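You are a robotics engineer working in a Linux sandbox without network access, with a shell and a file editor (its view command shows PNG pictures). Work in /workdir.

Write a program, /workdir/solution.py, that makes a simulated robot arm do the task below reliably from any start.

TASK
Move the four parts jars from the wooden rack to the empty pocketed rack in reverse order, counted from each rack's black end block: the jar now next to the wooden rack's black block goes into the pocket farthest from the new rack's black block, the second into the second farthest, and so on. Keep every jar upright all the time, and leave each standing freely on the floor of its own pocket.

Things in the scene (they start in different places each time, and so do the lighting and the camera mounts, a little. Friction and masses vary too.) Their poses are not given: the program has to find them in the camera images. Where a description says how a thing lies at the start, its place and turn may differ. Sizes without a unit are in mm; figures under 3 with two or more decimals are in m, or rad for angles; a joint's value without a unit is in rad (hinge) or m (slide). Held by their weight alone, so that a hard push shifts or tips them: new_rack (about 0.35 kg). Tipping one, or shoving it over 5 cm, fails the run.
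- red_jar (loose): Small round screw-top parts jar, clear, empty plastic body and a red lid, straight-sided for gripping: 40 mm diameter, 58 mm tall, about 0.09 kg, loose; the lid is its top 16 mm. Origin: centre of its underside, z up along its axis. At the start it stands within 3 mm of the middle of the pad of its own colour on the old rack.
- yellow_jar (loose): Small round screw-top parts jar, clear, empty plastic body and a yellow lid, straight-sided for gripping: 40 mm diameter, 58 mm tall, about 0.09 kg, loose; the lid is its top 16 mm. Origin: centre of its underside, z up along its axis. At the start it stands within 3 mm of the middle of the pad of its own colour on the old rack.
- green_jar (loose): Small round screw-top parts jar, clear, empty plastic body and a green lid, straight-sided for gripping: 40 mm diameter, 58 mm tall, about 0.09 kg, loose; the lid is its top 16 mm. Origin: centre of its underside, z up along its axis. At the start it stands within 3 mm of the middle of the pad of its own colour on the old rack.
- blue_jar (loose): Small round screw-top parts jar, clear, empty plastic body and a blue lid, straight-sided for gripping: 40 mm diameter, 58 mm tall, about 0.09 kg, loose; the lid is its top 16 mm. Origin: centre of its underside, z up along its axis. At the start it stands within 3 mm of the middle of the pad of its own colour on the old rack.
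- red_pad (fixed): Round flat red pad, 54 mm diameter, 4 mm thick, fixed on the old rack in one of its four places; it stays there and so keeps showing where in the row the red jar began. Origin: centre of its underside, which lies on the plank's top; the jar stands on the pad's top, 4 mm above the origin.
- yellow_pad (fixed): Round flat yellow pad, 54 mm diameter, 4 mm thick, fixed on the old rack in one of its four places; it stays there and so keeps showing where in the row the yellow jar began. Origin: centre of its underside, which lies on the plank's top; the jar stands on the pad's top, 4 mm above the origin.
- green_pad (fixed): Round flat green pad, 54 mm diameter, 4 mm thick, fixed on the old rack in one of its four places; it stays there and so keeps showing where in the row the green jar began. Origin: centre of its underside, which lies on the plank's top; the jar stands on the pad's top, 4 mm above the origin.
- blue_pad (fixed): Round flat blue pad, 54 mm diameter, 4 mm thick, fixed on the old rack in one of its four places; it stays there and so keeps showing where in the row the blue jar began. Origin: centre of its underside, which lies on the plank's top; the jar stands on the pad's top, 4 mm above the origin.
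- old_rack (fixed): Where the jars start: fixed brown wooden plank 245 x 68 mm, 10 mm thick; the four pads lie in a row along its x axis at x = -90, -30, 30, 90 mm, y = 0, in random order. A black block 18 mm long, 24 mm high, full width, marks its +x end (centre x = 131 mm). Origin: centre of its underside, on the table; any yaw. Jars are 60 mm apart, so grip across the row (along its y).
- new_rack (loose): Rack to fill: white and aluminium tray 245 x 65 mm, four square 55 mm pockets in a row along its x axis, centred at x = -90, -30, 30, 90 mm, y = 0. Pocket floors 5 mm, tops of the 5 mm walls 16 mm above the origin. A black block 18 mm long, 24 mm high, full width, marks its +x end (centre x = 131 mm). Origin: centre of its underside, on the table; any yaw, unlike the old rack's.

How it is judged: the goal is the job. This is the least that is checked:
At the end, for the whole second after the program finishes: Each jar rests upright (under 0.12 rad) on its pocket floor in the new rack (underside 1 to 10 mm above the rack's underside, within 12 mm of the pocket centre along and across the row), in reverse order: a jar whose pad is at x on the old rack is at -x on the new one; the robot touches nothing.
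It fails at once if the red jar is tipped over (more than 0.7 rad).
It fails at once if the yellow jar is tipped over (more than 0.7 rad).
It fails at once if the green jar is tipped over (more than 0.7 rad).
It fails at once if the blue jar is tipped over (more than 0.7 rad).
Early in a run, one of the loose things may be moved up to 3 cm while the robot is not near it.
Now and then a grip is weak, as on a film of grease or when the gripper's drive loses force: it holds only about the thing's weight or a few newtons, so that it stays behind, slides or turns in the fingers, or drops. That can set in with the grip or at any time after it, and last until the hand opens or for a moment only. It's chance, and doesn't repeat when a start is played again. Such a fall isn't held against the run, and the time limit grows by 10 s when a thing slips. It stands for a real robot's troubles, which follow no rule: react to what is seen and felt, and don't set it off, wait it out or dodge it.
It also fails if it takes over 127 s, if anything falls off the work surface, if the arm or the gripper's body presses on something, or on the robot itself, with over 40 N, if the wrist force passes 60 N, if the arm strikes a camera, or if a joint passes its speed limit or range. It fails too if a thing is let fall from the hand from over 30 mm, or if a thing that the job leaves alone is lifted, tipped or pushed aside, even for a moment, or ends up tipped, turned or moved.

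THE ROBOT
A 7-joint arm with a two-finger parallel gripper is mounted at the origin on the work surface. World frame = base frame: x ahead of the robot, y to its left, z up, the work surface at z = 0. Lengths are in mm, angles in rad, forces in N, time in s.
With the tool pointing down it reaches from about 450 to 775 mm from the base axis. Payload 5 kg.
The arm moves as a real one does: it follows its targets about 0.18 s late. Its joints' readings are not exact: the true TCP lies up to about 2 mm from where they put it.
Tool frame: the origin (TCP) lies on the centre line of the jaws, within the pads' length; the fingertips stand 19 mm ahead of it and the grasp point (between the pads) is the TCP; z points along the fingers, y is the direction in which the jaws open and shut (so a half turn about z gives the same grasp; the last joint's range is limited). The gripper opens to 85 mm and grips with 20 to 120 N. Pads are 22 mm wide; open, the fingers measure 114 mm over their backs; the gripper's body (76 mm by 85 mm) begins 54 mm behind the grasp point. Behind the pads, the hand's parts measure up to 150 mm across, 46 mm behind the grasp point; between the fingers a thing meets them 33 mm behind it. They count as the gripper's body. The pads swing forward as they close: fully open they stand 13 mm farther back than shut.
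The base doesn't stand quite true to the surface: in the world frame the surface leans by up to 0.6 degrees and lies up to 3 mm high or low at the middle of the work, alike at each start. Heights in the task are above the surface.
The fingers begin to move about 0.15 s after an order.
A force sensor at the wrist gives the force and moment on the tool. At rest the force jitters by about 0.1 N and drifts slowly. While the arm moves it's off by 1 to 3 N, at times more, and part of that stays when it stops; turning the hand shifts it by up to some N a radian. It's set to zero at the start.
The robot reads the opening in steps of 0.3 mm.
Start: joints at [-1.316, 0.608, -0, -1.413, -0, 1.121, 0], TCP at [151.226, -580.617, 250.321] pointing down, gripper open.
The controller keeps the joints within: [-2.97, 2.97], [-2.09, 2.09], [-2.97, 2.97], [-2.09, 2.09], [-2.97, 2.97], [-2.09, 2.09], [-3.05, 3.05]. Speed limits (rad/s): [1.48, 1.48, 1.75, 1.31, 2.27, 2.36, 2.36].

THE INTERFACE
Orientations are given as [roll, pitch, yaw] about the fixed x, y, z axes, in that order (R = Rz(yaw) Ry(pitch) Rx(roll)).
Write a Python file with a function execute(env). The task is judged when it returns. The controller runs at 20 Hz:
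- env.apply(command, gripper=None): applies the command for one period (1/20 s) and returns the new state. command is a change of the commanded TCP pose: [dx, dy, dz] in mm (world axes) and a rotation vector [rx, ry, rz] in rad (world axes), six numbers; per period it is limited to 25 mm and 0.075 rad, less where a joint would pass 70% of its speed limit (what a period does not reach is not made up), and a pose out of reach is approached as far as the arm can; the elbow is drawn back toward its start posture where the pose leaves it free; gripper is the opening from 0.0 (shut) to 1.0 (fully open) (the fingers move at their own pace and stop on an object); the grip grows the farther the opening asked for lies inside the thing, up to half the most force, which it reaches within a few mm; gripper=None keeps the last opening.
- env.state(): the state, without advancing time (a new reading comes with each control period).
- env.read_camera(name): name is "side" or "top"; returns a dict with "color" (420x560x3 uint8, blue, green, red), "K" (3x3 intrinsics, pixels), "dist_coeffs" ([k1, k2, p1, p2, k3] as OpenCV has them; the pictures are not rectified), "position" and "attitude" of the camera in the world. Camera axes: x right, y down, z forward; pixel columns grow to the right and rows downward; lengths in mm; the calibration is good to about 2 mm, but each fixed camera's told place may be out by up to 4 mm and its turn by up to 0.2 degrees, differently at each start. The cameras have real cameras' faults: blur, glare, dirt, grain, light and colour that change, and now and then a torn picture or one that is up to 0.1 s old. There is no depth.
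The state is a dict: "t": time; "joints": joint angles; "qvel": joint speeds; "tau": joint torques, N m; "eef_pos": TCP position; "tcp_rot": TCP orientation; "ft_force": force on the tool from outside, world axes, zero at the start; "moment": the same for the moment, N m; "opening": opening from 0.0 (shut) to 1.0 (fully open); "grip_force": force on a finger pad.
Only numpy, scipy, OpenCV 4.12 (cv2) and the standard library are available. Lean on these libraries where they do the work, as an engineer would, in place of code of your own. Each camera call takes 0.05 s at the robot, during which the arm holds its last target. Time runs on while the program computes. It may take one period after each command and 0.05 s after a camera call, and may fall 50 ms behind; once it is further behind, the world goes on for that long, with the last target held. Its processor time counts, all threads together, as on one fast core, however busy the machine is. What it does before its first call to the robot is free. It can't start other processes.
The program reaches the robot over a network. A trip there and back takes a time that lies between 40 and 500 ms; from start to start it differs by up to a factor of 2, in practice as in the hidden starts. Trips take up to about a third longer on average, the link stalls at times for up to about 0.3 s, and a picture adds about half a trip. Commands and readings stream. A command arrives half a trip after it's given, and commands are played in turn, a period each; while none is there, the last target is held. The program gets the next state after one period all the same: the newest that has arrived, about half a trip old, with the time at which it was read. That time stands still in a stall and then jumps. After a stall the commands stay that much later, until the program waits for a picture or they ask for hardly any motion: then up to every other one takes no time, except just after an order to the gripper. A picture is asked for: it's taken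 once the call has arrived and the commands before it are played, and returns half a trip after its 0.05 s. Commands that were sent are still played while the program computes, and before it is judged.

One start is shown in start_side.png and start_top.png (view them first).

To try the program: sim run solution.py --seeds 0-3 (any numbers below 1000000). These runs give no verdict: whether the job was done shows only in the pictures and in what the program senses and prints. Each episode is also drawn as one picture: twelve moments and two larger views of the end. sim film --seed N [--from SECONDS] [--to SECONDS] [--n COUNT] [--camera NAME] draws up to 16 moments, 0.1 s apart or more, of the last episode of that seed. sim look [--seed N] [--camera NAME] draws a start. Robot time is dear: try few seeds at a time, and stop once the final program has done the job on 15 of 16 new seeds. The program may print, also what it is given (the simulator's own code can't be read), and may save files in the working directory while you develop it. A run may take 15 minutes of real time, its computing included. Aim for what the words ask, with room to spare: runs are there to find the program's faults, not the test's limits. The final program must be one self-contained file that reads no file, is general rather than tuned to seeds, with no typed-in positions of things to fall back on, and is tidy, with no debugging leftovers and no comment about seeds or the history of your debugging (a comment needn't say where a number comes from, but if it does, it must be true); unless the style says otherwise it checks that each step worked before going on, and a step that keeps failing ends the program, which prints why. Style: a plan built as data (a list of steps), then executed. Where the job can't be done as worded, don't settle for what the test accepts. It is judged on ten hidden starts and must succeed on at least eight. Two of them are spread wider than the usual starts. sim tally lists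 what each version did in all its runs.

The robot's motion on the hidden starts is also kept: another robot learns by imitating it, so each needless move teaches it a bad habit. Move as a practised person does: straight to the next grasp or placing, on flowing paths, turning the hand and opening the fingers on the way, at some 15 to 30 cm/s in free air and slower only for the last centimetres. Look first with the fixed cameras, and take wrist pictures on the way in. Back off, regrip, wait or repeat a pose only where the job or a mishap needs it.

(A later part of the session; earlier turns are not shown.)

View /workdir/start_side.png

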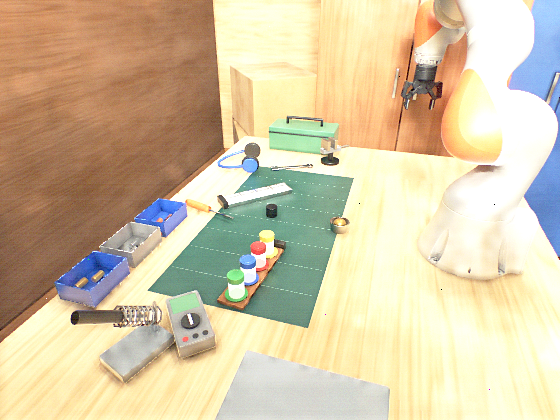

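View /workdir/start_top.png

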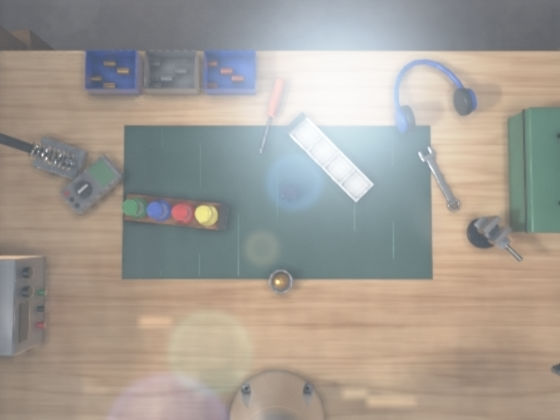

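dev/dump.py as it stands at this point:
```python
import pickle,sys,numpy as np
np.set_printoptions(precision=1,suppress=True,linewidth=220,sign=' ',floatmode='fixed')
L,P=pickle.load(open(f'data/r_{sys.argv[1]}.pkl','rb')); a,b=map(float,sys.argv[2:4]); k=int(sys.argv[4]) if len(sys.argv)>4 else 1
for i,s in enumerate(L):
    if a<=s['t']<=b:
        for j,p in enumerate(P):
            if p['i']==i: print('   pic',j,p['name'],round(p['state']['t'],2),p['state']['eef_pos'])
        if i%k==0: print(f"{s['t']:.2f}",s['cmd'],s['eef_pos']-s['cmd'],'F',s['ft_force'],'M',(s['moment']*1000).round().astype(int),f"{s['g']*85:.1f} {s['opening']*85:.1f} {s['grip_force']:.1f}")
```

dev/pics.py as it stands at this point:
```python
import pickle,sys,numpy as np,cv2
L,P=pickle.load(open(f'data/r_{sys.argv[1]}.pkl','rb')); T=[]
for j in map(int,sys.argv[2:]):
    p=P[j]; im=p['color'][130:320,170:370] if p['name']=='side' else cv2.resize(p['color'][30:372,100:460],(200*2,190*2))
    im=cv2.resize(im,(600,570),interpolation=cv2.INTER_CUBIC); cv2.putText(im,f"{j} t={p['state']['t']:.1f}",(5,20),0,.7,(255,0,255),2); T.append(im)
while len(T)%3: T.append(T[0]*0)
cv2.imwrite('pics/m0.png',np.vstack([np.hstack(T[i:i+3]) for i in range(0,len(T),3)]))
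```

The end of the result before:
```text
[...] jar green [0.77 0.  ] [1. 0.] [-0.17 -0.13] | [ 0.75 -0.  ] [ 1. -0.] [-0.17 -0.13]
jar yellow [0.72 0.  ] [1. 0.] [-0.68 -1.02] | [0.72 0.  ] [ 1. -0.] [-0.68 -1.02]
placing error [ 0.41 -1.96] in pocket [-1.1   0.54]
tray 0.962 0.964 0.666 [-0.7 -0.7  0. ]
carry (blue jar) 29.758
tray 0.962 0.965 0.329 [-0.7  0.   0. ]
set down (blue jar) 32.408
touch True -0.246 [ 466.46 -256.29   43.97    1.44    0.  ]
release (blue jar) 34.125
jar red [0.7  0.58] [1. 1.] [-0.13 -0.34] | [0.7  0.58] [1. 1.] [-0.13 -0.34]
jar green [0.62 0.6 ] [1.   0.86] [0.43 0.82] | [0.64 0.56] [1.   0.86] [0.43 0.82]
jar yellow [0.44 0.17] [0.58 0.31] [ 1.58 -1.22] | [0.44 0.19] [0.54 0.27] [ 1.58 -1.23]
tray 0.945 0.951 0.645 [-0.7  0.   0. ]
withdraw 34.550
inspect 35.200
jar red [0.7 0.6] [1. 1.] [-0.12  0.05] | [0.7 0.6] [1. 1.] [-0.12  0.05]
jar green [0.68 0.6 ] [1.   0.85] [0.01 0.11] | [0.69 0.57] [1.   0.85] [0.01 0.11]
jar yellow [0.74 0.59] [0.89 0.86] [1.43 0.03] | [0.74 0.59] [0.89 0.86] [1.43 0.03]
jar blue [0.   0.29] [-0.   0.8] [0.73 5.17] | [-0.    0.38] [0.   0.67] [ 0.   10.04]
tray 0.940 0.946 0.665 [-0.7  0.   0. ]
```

View /workdir/pics/film_7_1.png

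```bash
cd /workdir; python3 dev/dump.py 19482 7.5 11; python3 dev/dump.py 19482 12.7 14.3;  python3 dev/dump.py 19482 16 18.4; grep -v ^jar data/r_38318.txt; python3 dev/pics.py 19482 2 8 14 20 27 17
```

View /workdir/pics/m0.png

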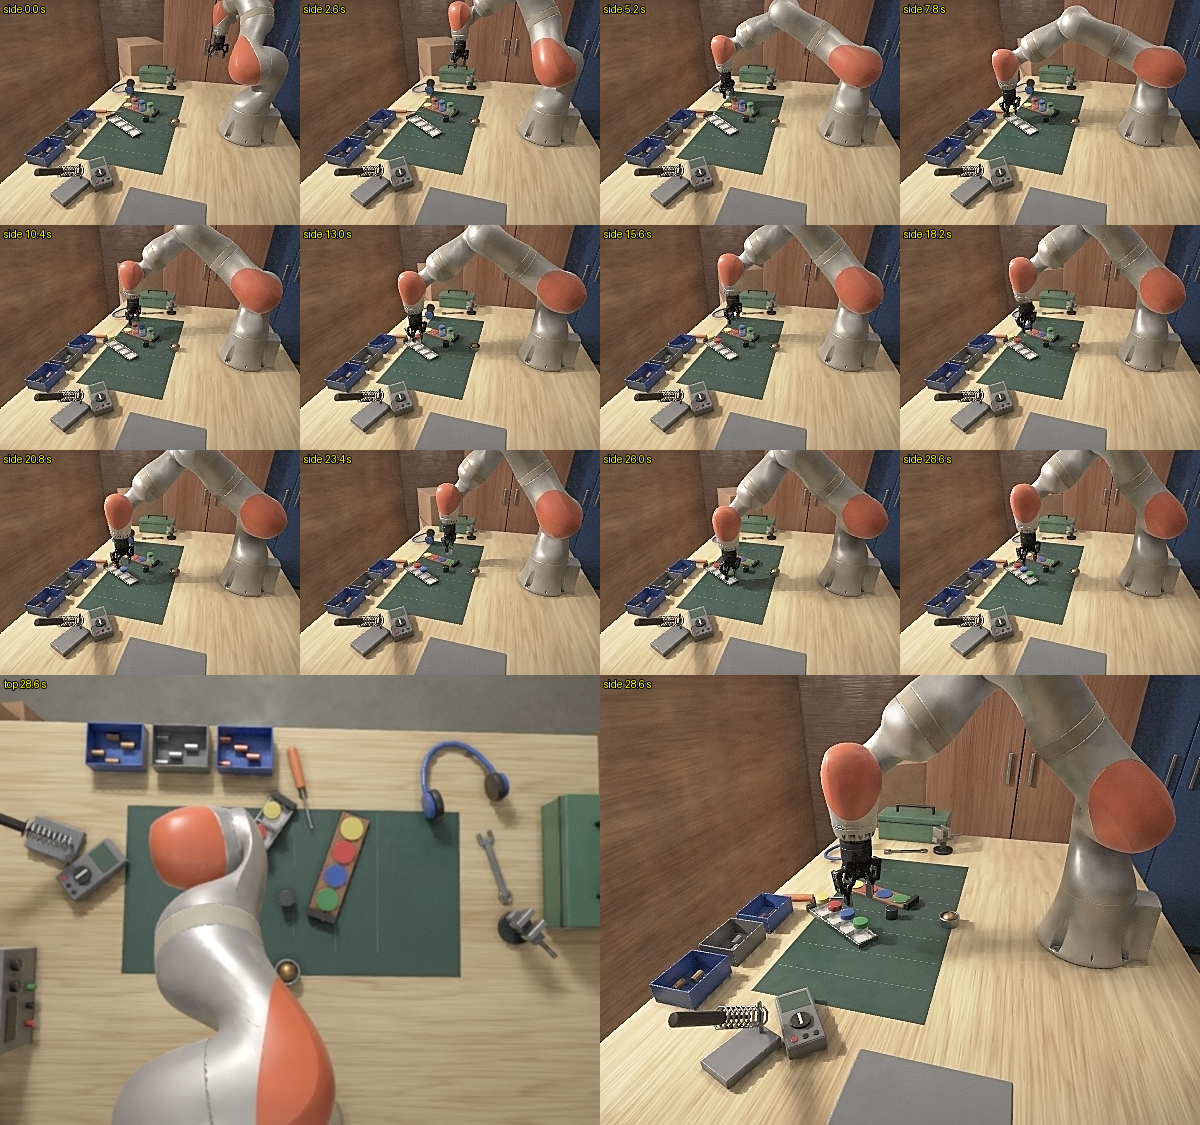

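```text
7.53 [495.3 -59.1 125.2] [ 12.8  53.5   9.3] F [-0.8 -0.5 -0.9] M [-50  30  15] 39.2 39.4 13.3
7.58 [493.5 -67.0 119.5] [ 11.8  48.9  14.0] F [ 0.3 -1.7 -1.2] M [-67  29  20] 39.2 39.4 13.3
7.63 [492.2 -72.8 112.8] [ 10.3  42.4  18.8] F [-1.9 -2.2 -0.8] M [-90  50  23] 39.2 39.4 13.3
7.68 [491.4 -76.7 105.0] [  8.7  35.0  23.7] F [-2.8 -3.0  0.2] M [-132   49   17] 39.2 39.4 13.3
7.74 [490.9 -78.7  96.6] [  6.5  25.4  27.3] F [-1.8 -2.6  0.2] M [-149   53    9] 39.2 39.4 13.3
7.78 [490.8 -79.1  90.0] [  4.9  19.1  29.5] F [-0.8 -2.1 -0.7] M [-138   59   17] 39.2 39.4 13.3
   pic 5 side 7.91 [492.7 -72.8 103.7]
7.96 [490.8 -79.1  84.5] [  1.0   3.8  14.2] F [-1.6 -2.4 -2.5] M [-114   64   19] 39.2 39.4 13.3
8.01 [490.8 -79.1  79.1] [  0.6   2.3  16.3] F [-1.4 -2.5 -1.6] M [-77  53  19] 39.2 39.4 13.3
8.06 [490.8 -79.1  73.8] [  0.4   1.4  18.6] F [-0.7 -1.7 -0.9] M [-68  29  23] 39.2 39.4 13.3
8.11 [490.8 -79.1  69.7] [  0.3   0.8  19.2] F [-0.9 -2.0  0.0] M [-63  31  17] 39.2 39.4 13.3
8.16 [490.8 -79.1  66.7] [  0.2   0.5  18.1] F [-1.4 -2.1 -0.9] M [-62  23  18] 39.2 39.4 13.3
8.21 [490.8 -79.1  64.6] [  0.2   0.3  15.9] F [-2.1 -1.3 -0.4] M [-66  50  18] 39.2 39.4 13.3
8.26 [490.8 -79.1  63.0] [  0.1   0.2  13.3] F [-0.2 -2.1 -1.5] M [-57  30  17] 39.2 39.4 13.3
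8.31 [490.8 -79.1  61.9] [  0.0   0.2  10.7] F [-1.2 -2.0 -1.4] M [-56  44  18] 39.2 39.4 13.3
8.36 [490.8 -79.1  61.0] [-0.0  0.1  8.5] F [-1.1 -3.0 -1.5] M [-60  24  21] 39.2 39.4 13.3
8.41 [490.8 -79.1  60.3] [-0.0  0.1  6.7] F [-1.1 -1.8 -1.3] M [-48  41  13] 39.2 39.4 13.3
8.46 [490.8 -79.1  59.6] [-0.1  0.1  5.4] F [-1.0 -1.7 -1.1] M [-60  27  21] 39.2 39.4 13.3
8.51 [490.8 -79.1  58.9] [-0.1  0.1  4.5] F [-0.8 -0.8 -1.4] M [-45  19  12] 39.2 39.4 13.3
8.56 [490.8 -79.1  58.2] [-0.1  0.1  3.9] F [-0.9 -1.7 -1.1] M [-39  31  13] 39.2 39.4 13.3
8.61 [490.8 -79.1  57.5] [-0.1  0.0  3.6] F [-0.9 -2.3 -1.6] M [-61  31  16] 39.2 39.4 13.3
8.66 [490.8 -79.1  56.8] [-0.0  0.0  3.4] F [-1.1 -2.4 -1.5] M [-56  37  21] 39.2 39.4 13.3
8.71 [490.8 -79.1  56.1] [-0.0  0.0  3.3] F [-0.9 -2.1 -0.7] M [-52  31  15] 39.2 39.4 13.3
8.77 [490.8 -79.1  55.4] [-0.0  0.0  3.1] F [-0.3 -1.7 -1.3] M [-48  25  17] 39.2 39.4 13.3
8.81 [490.8 -79.1  54.7] [-0.0  0.0  3.1] F [-0.7 -1.7 -1.2] M [-54  33  17] 39.2 39.4 13.3
8.86 [490.8 -79.1  54.0] [-0.0  0.0  3.1] F [-1.0 -1.7 -1.4] M [-51  33  20] 39.2 39.4 13.3
8.91 [490.8 -79.1  53.3] [-0.0  0.0  3.1] F [-0.9 -2.0 -0.9] M [-58  34  19] 39.2 39.4 13.3
8.96 [490.8 -79.1  52.7] [-0.0  0.0  3.1] F [-1.1 -2.3 -0.9] M [-63  39  25] 39.2 39.4 13.3
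9.01 [490.8 -79.1  52.0] [-0.0  0.0  3.0] F [-1.1 -2.0 -0.6] M [-65  47  24] 39.2 39.4 13.3
9.06 [490.8 -79.1  51.4] [-0.0  0.0  2.9] F [-1.6 -2.1 -1.1] M [-63  46  21] 39.2 39.4 13.3
9.11 [490.8 -79.1  50.9] [-0.0  0.0  2.8] F [-1.4 -2.1 -1.1] M [-67  40  21] 39.2 39.4 13.3
9.16 [490.8 -79.1  50.4] [-0.0  0.0  2.6] F [-0.7 -1.6 -1.0] M [-60  32  20] 39.2 39.4 13.3
9.21 [490.8 -79.1  49.9] [-0.0  0.0  2.5] F [-1.3 -2.3 -1.1] M [-57  36  19] 39.2 39.4 13.3
9.26 [490.8 -79.1  49.4] [-0.0  0.0  2.3] F [-1.0 -1.9 -0.6] M [-55  42  18] 39.2 39.4 13.3
9.31 [490.8 -79.1  49.0] [-0.0  0.0  2.2] F [-0.9 -2.1 -0.9] M [-58  33  13] 39.2 39.4 13.3
9.36 [490.8 -79.1  48.6] [-0.0  0.0  2.0] F [-0.5 -1.3 -1.0] M [-48  15  19] 39.2 39.4 13.3
9.41 [490.8 -79.1  48.2] [-0.0  0.0  1.9] F [-1.1 -1.7 -0.8] M [-60  37  22] 39.2 39.4 13.3
9.45 [490.8 -79.1  47.8] [-0.0  0.0  1.9] F [-1.0 -1.7 -1.0] M [-57  39  22] 39.2 39.4 13.3
9.45 [490.8 -79.1  47.4] [-0.0  0.0  2.3] F [-1.0 -1.7 -1.0] M [-57  39  22] 39.2 39.4 13.3
9.56 [490.8 -79.1  47.0] [-0.0  0.0  1.8] F [-0.7 -1.8 -1.2] M [-65  26  24] 39.2 39.4 13.3
9.61 [490.8 -79.1  46.6] [-0.0  0.0  1.8] F [-0.6 -2.1 -0.8] M [-67  32  26] 39.2 39.4 13.3
9.66 [490.8 -79.1  46.2] [-0.0  0.0  1.9] F [-0.8 -2.4 -0.9] M [-67  35  24] 39.2 39.4 13.3
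9.71 [490.8 -79.1  45.8] [-0.0  0.0  2.0] F [-1.0 -2.1 -1.3] M [-67  34  21] 39.2 39.4 13.3
9.76 [490.8 -79.1  45.4] [-0.0  0.0  2.0] F [-0.8 -2.3 -1.0] M [-74  32  21] 39.2 39.4 13.3
9.81 [490.8 -79.1  45.0] [-0.0  0.0  2.0] F [-0.9 -2.3 -0.8] M [-72  31  19] 39.2 39.4 13.3
9.86 [490.8 -79.1  44.6] [-0.0  0.0  2.0] F [-1.1 -2.0 -0.9] M [-67  31  16] 39.2 39.4 13.3
9.91 [490.8 -79.1  44.2] [-0.0  0.0  2.1] F [-1.0 -2.0 -0.7] M [-62  35  20] 39.2 39.4 13.3
9.96 [490.8 -79.1  43.8] [-0.0  0.0  2.1] F [-1.1 -2.2 -0.7] M [-76  42  25] 39.2 39.4 13.3
10.01 [490.8 -79.1  43.4] [-0.0  0.0  2.1] F [-1.3 -2.0 -1.1] M [-72  45  24] 39.2 39.4 13.3
10.06 [490.8 -79.1  43.0] [-0.0  0.0  2.1] F [-0.8 -1.4 -0.8] M [-63  34  27] 39.2 39.4 13.3
10.11 [490.8 -79.1  42.6] [-0.0  0.0  2.1] F [-1.0 -1.7 -0.6] M [-49  38  14] 39.2 39.4 13.3
10.16 [490.8 -79.1  42.2] [-0.0  0.0  2.1] F [-0.8 -1.3 -0.9] M [-52  33  20] 39.2 39.4 13.3
10.21 [490.8 -79.1  41.8] [-0.0 -0.0  2.1] F [-3.7 -2.7 12.8] M [-245  512   15] 39.2 39.4 14.4
10.26 [490.8 -79.1  44.2] [ 0.0 -0.1 -0.5] F [-5.8 -1.9 24.4] M [ -67 1011   15] 39.2 39.4 15.4
10.31 [490.8 -79.1  44.2] [ 0.1 -0.1 -0.7] F [-6.5 -2.0 29.4] M [ -15 1344    8] 58.0 39.4 15.9
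   pic 6 top 10.47 [490.9 -79.1  43.5]
   pic 7 side 10.59 [490.8 -79.1  44.0]
10.72 [490.8 -79.1  44.2] [ 0.0  0.0 -0.1] F [-0.8 -1.8  0.5] M [-61  34  14] 58.0 58.1 0.0
10.77 [490.8 -79.1  45.4] [ 0.0  0.0 -1.2] F [-1.0 -1.7  0.4] M [-58  32  17] 58.0 58.1 0.0
10.82 [490.8 -79.1  48.6] [-0.0 -0.1 -4.4] F [-1.0 -1.9  0.0] M [-68  35  25] 58.0 58.1 0.0
10.87 [490.8 -79.1  54.1] [-0.0 -0.0 -9.7] F [-1.1 -1.8 -0.3] M [-49  40  17] 58.0 58.1 0.0
10.92 [490.8 -79.1  61.8] [ -0.1   0.0 -16.6] F [-0.4 -1.8 -1.2] M [-53  34  17] 58.0 58.1 0.0
10.97 [490.8 -79.1  71.6] [ -0.1   0.0 -24.5] F [-0.5 -1.5 -1.7] M [-56  20  11] 58.0 58.1 0.0
12.72 [ 516.9  293.8  119.6] [ -2.2 -45.8  14.0] F [-2.3 -1.2  0.1] M [  8  46  11] 68.0 68.0 0.0
12.77 [ 517.2  297.9  113.1] [ -1.7 -37.8  18.6] F [-2.1  0.5  0.9] M [ 51  28   5] 68.0 68.0 0.0
12.82 [ 517.3  300.2  105.5] [ -1.2 -29.4  23.3] F [-2.0  0.1  0.4] M [ 52  44  10] 68.0 68.0 0.0
12.88 [ 517.4  300.7   99.0] [ -0.7 -19.7  25.1] F [-1.8  1.2  0.9] M [ 59  42  10] 68.0 68.0 0.0
   pic 8 side 12.99 [ 517.1  293.7  111.4]
13.04 [ 517.4  300.7   93.8] [-0.2 -4.3 13.2] F [-0.7 -0.2 -0.6] M [ 20  38   7] 68.0 68.0 0.0
13.10 [ 517.4  300.7   88.7] [-0.2 -2.4 14.8] F [-1.1  0.6 -0.6] M [ 12  44   7] 68.0 68.0 0.0
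13.14 [ 517.4  300.7   83.5] [-0.1 -1.5 17.7] F [-1.0 -1.1  0.7] M [-16  39   8] 68.0 68.0 0.0
13.19 [ 517.4  300.7   78.3] [ 0.1 -1.0 19.7] F [-1.1 -0.2  1.0] M [-15  34   9] 68.0 68.0 0.0
13.24 [ 517.4  300.7   73.1] [ 0.1 -0.5 21.0] F [-1.6 -0.4 -0.2] M [-23  63  13] 68.0 68.0 0.0
13.29 [ 517.4  300.7   68.0] [ 0.1 -0.3 21.8] F [-1.1 -0.6 -0.3] M [-25  50  10] 68.0 68.0 0.0
13.34 [ 517.4  300.7   62.8] [ 0.1 -0.1 22.3] F [-1.1 -0.5  0.3] M [-13  61  18] 68.0 68.0 0.0
13.39 [ 517.4  300.7   58.0] [ 0.1 -0.1 22.2] F [-0.8 -0.7  0.1] M [-17  53  14] 68.0 68.0 0.0
13.44 [ 517.4  300.7   55.0] [ 0.1 -0.0 20.2] F [-2.0  0.5  0.5] M [-6 64 20] 68.0 68.0 0.0
13.49 [ 517.4  300.7   54.0] [ 0.1 -0.0 16.2] F [-2.2 -0.1 -0.5] M [-12  50  10] 68.0 68.0 0.0
13.54 [ 517.4  300.7   54.0] [ 0.0 -0.0 11.5] F [-1.4  0.4 -1.1] M [-13  38  13] 39.2 68.0 0.0
   pic 9 top 13.66 [ 517.3  300.6   58.1]
   pic 10 side 13.79 [ 517.3  300.6   55.1]
13.83 [ 517.4  300.7   54.0] [-0.0 -0.0  0.7] F [-1.5 -0.6 -0.3] M [-20  42   9] 39.2 48.7 0.0
13.88 [ 517.4  300.7   54.0] [-0.0 -0.0  0.4] F [-0.9 -0.4 -0.2] M [-1 17 11] 39.2 41.2 0.0
13.93 [ 517.4  300.7   54.0] [ 0.0  0.0  0.4] F [-3.2 -1.3  9.2] M [-226  435   22] 39.2 39.4 12.9
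13.98 [ 517.4  300.7   55.1] [ 0.1  0.0 -0.8] F [-3.7 -1.8 10.1] M [-276  513   23] 39.2 39.4 13.2
14.03 [ 517.4  300.7   58.5] [ 0.1  0.0 -4.1] F [-4.0 -1.7 10.6] M [-292  559   20] 39.2 39.4 13.3
14.09 [ 517.4  300.7   64.0] [ 0.0  0.0 -9.5] F [-1.5 -0.1 -1.3] M [  0  25  15] 39.2 39.4 13.1
14.13 [ 517.4  300.7   71.8] [ -0.1  -0.0 -16.8] F [-1.6 -0.2 -2.0] M [-6 50 11] 39.2 39.4 13.3
14.18 [ 517.4  300.7   81.8] [ -0.1  -0.1 -25.0] F [-1.5 -0.4 -2.0] M [-27  40  15] 39.2 39.4 13.3
14.23 [ 517.4  300.6   93.2] [ -0.2   0.0 -32.9] F [-1.9 -0.5 -2.8] M [-22  64  19] 39.2 39.4 13.3
14.28 [ 517.2  299.0  102.8] [ -0.0   1.6 -37.4] F [-1.1 -0.7 -2.6] M [-23  49  13] 39.2 39.4 13.3
16.03 [ 482.9 -131.1  112.8] [  4.5  44.4  18.9] F [ 0.2 -2.7  0.5] M [-100   26   16] 39.2 39.4 13.3
16.08 [ 482.6 -135.1  105.0] [  3.8  36.4  23.7] F [ 0.4 -3.3 -0.2] M [-123   44   17] 39.2 39.4 13.3
16.13 [ 482.4 -137.1   96.6] [  3.0  28.0  28.1] F [-0.4 -3.2 -0.8] M [-152   40   22] 39.2 39.4 13.3
16.18 [ 482.4 -137.5   90.0] [  2.3  19.8  29.6] F [-1.0 -4.0  0.8] M [-162   32   23] 39.2 39.4 13.3
   pic 11 side 16.31 [ 483.2 -131.0  103.7]
16.36 [ 482.4 -137.5   84.6] [  0.4   4.0  14.2] F [-0.4 -3.4 -2.9] M [-113   42   19] 39.2 39.4 13.3
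16.40 [ 482.4 -137.5   79.1] [  0.2   2.6  16.8] F [-2.0 -2.9 -1.5] M [-96  46  24] 39.2 39.4 13.3
16.40 [ 482.4 -137.5   73.7] [  0.2   2.6  22.2] F [-2.0 -2.9 -1.5] M [-96  46  24] 39.2 39.4 13.3
16.51 [ 482.4 -137.5   68.7] [  0.2   0.9  20.3] F [-0.5 -1.4 -0.7] M [-68  17  16] 39.2 39.4 13.3
16.56 [ 482.4 -137.5   64.8] [  0.1   0.5  20.8] F [-1.4 -2.1 -1.5] M [-59  41  25] 39.2 39.4 13.3
16.61 [ 482.4 -137.5   61.9] [  0.1   0.3  20.7] F [-0.8 -1.7 -0.5] M [-53  37  15] 39.2 39.4 13.3
16.66 [ 482.4 -137.5   59.6] [  0.1   0.2  19.5] F [-1.2 -1.7 -0.1] M [-61  37  19] 39.2 39.4 13.3
16.71 [ 482.4 -137.5   57.9] [  0.1   0.1  17.4] F [-1.1 -0.9 -0.8] M [-54  35  18] 39.2 39.4 13.3
16.76 [ 482.4 -137.5   56.4] [  0.1   0.1  15.1] F [-1.1 -1.3 -1.2] M [-54  27  19] 39.2 39.4 13.3
16.81 [ 482.4 -137.5   54.9] [  0.0   0.1  13.0] F [-0.6 -1.5 -0.9] M [-59  26  19] 39.2 39.4 13.3
16.86 [ 482.4 -137.5   53.4] [-0.0  0.0 11.4] F [-0.4 -2.0 -1.0] M [-51  25  19] 39.2 39.4 13.3
16.91 [ 482.4 -137.5   51.9] [-0.0  0.0 10.2] F [-0.3 -2.2 -1.4] M [-68  24  27] 39.2 39.4 13.3
16.96 [ 482.4 -137.5   50.4] [-0.0  0.0  9.5] F [-1.3 -2.4 -1.4] M [-70  42  22] 39.2 39.4 13.3
17.01 [ 482.4 -137.5   49.0] [-0.0  0.0  9.0] F [-0.7 -2.5 -0.6] M [-72  34  21] 39.2 39.4 13.3
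17.06 [ 482.4 -137.5   47.9] [-0.0  0.0  8.3] F [-0.5 -1.9 -0.4] M [-43  26  14] 39.2 39.4 13.3
17.11 [ 482.4 -137.5   47.1] [-0.0  0.0  7.5] F [-0.9 -1.5  0.1] M [-61  37  20] 39.2 39.4 13.3
17.16 [ 482.4 -137.5   46.4] [-0.0  0.0  6.6] F [-1.2 -1.3 -0.7] M [-67  32  18] 39.2 39.4 13.3
17.21 [ 482.4 -137.5   45.9] [-0.0  0.0  5.6] F [-0.8 -1.8 -1.3] M [-45  34  21] 39.2 39.4 13.3
17.26 [ 482.4 -137.5   45.4] [-0.0  0.0  4.7] F [-1.0 -2.0 -1.0] M [-68  31  23] 39.2 39.4 13.3
17.31 [ 482.4 -137.5   45.0] [-0.0  0.0  4.0] F [-1.5 -1.8 -1.2] M [-62  34  20] 39.2 39.4 13.3
17.36 [ 482.4 -137.5   44.6] [-0.0  0.0  3.4] F [-1.1 -2.2 -1.2] M [-70  35  17] 39.2 39.4 13.3
17.41 [ 482.4 -137.5   44.2] [-0.0  0.0  3.0] F [-0.8 -2.2 -1.4] M [-77  27  22] 39.2 39.4 13.3
17.46 [ 482.4 -137.5   43.8] [-0.0  0.0  2.7] F [-1.1 -2.2 -1.3] M [-84  34  18] 39.2 39.4 13.3
17.51 [ 482.4 -137.5   43.4] [-0.0  0.0  2.5] F [-1.0 -2.5 -1.5] M [-84  38  32] 39.2 39.4 13.3
17.56 [ 482.4 -137.5   43.0] [-0.0  0.0  2.4] F [-1.4 -2.0 -1.8] M [-75  32  25] 39.2 39.4 13.3
17.61 [ 482.4 -137.5   42.6] [-0.0  0.0  2.3] F [-1.3 -1.5 -1.5] M [-64  38  22] 39.2 39.4 13.3
17.66 [ 482.4 -137.5   42.2] [-0.0  0.0  2.3] F [-1.5 -1.7 -1.4] M [-74  44  20] 39.2 39.4 13.3
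17.71 [ 482.4 -137.5   41.8] [-0.0  0.0  2.2] F [-2.2 -2.1  1.8] M [-157  103   18] 39.2 39.4 13.5
17.76 [ 482.4 -137.5   41.4] [ 0.0 -0.1  2.4] F [-5.8 -1.4 18.5] M [  14  786   20] 39.2 39.4 14.8
17.81 [ 482.4 -137.5   44.1] [ 0.1 -0.1 -0.5] F [-6.6 -1.0 27.2] M [   84  1233    10] 39.2 39.4 15.6
17.86 [ 482.4 -137.5   44.1] [ 0.2 -0.1 -0.8] F [-5.9 -0.6 25.8] M [  50  978   10] 58.0 39.4 15.5
   pic 12 top 18.04 [ 482.4 -137.5   43.3]
   pic 13 side 18.16 [ 482.4 -137.5   43.8]
18.29 [ 482.4 -137.5   44.1] [ 0.0  0.0 -0.1] F [-0.7 -1.7 -0.1] M [-59  24  14] 58.0 58.1 0.0
18.34 [ 482.4 -137.5   45.3] [ 0.0  0.0 -1.2] F [-0.8 -2.0 -0.2] M [-61  23  21] 58.0 58.1 0.0
18.39 [ 482.4 -137.5   48.5] [-0.0 -0.0 -4.4] F [-0.8 -2.0 -0.2] M [-66  33  20] 58.0 58.1 0.0
tray same 1.000 2.000
reach (yellow jar) 0.000
grip (yellow jar) 4.283
tray 0.492 0.974 2.000 [ 23. -10.   0.]
carry (yellow jar) 4.708
tray 0.971 0.971 1.000 [0. 0. 0.]
set down (yellow jar) 6.058
touch True 1.316 [726.4   53.62  46.32  -0.57   0.  ]
release (yellow jar) 8.233
tray 0.936 0.939 0.870 [0.   0.7  0.01]
reach (red jar) 8.633
grip (red jar) 10.608
placing error [2.17 2.6 ] in pocket [0.41 3.36]
tray 0.962 0.962 1.639 [0.   0.   0.01]
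carry (red jar) 11.075
tray 0.966 0.966 0.768 [0.   0.   0.01]
set down (red jar) 12.467
touch True 0.053 [674.46  84.32  46.37  -0.57   0.  ]
release (red jar) 13.983
tray 0.897 0.901 0.703 [0.   1.4  0.01]
reach (blue jar) 14.400
grip (blue jar) 16.425
placing error [1.55 1.96] in pocket [-0.06  0.08]
tray 0.957 0.958 1.324 [0.   0.7  0.01]
carry (blue jar) 16.892
tray 0.965 0.965 0.574 [-0.7  0.   0. ]
set down (blue jar) 18.350
touch True 0.045 [624.06 116.84  46.41  -0.57   0.  ]
release (blue jar) 19.858
tray 0.903 0.908 0.604 [-0.7   0.7  -0.01]
reach (green jar) 20.275
grip (green jar) 22.342
placing error [1.16 2.23] in pocket [-0.51  0.07]
tray 0.944 0.945 1.024 [0.  0.7 0. ]
carry (green jar) 22.767
tray 0.944 0.945 0.393 [0.  0.7 0. ]
set down (green jar) 24.267
touch True 0.050 [573.78 149.3   46.46  -0.57   0.  ]
release (green jar) 25.792
tray 0.894 0.895 0.532 [ 0.    0.7  -0.01]
withdraw 26.217
inspect 26.867
tray 0.845 0.845 0.413 [ 0.    0.7  -0.01]
```

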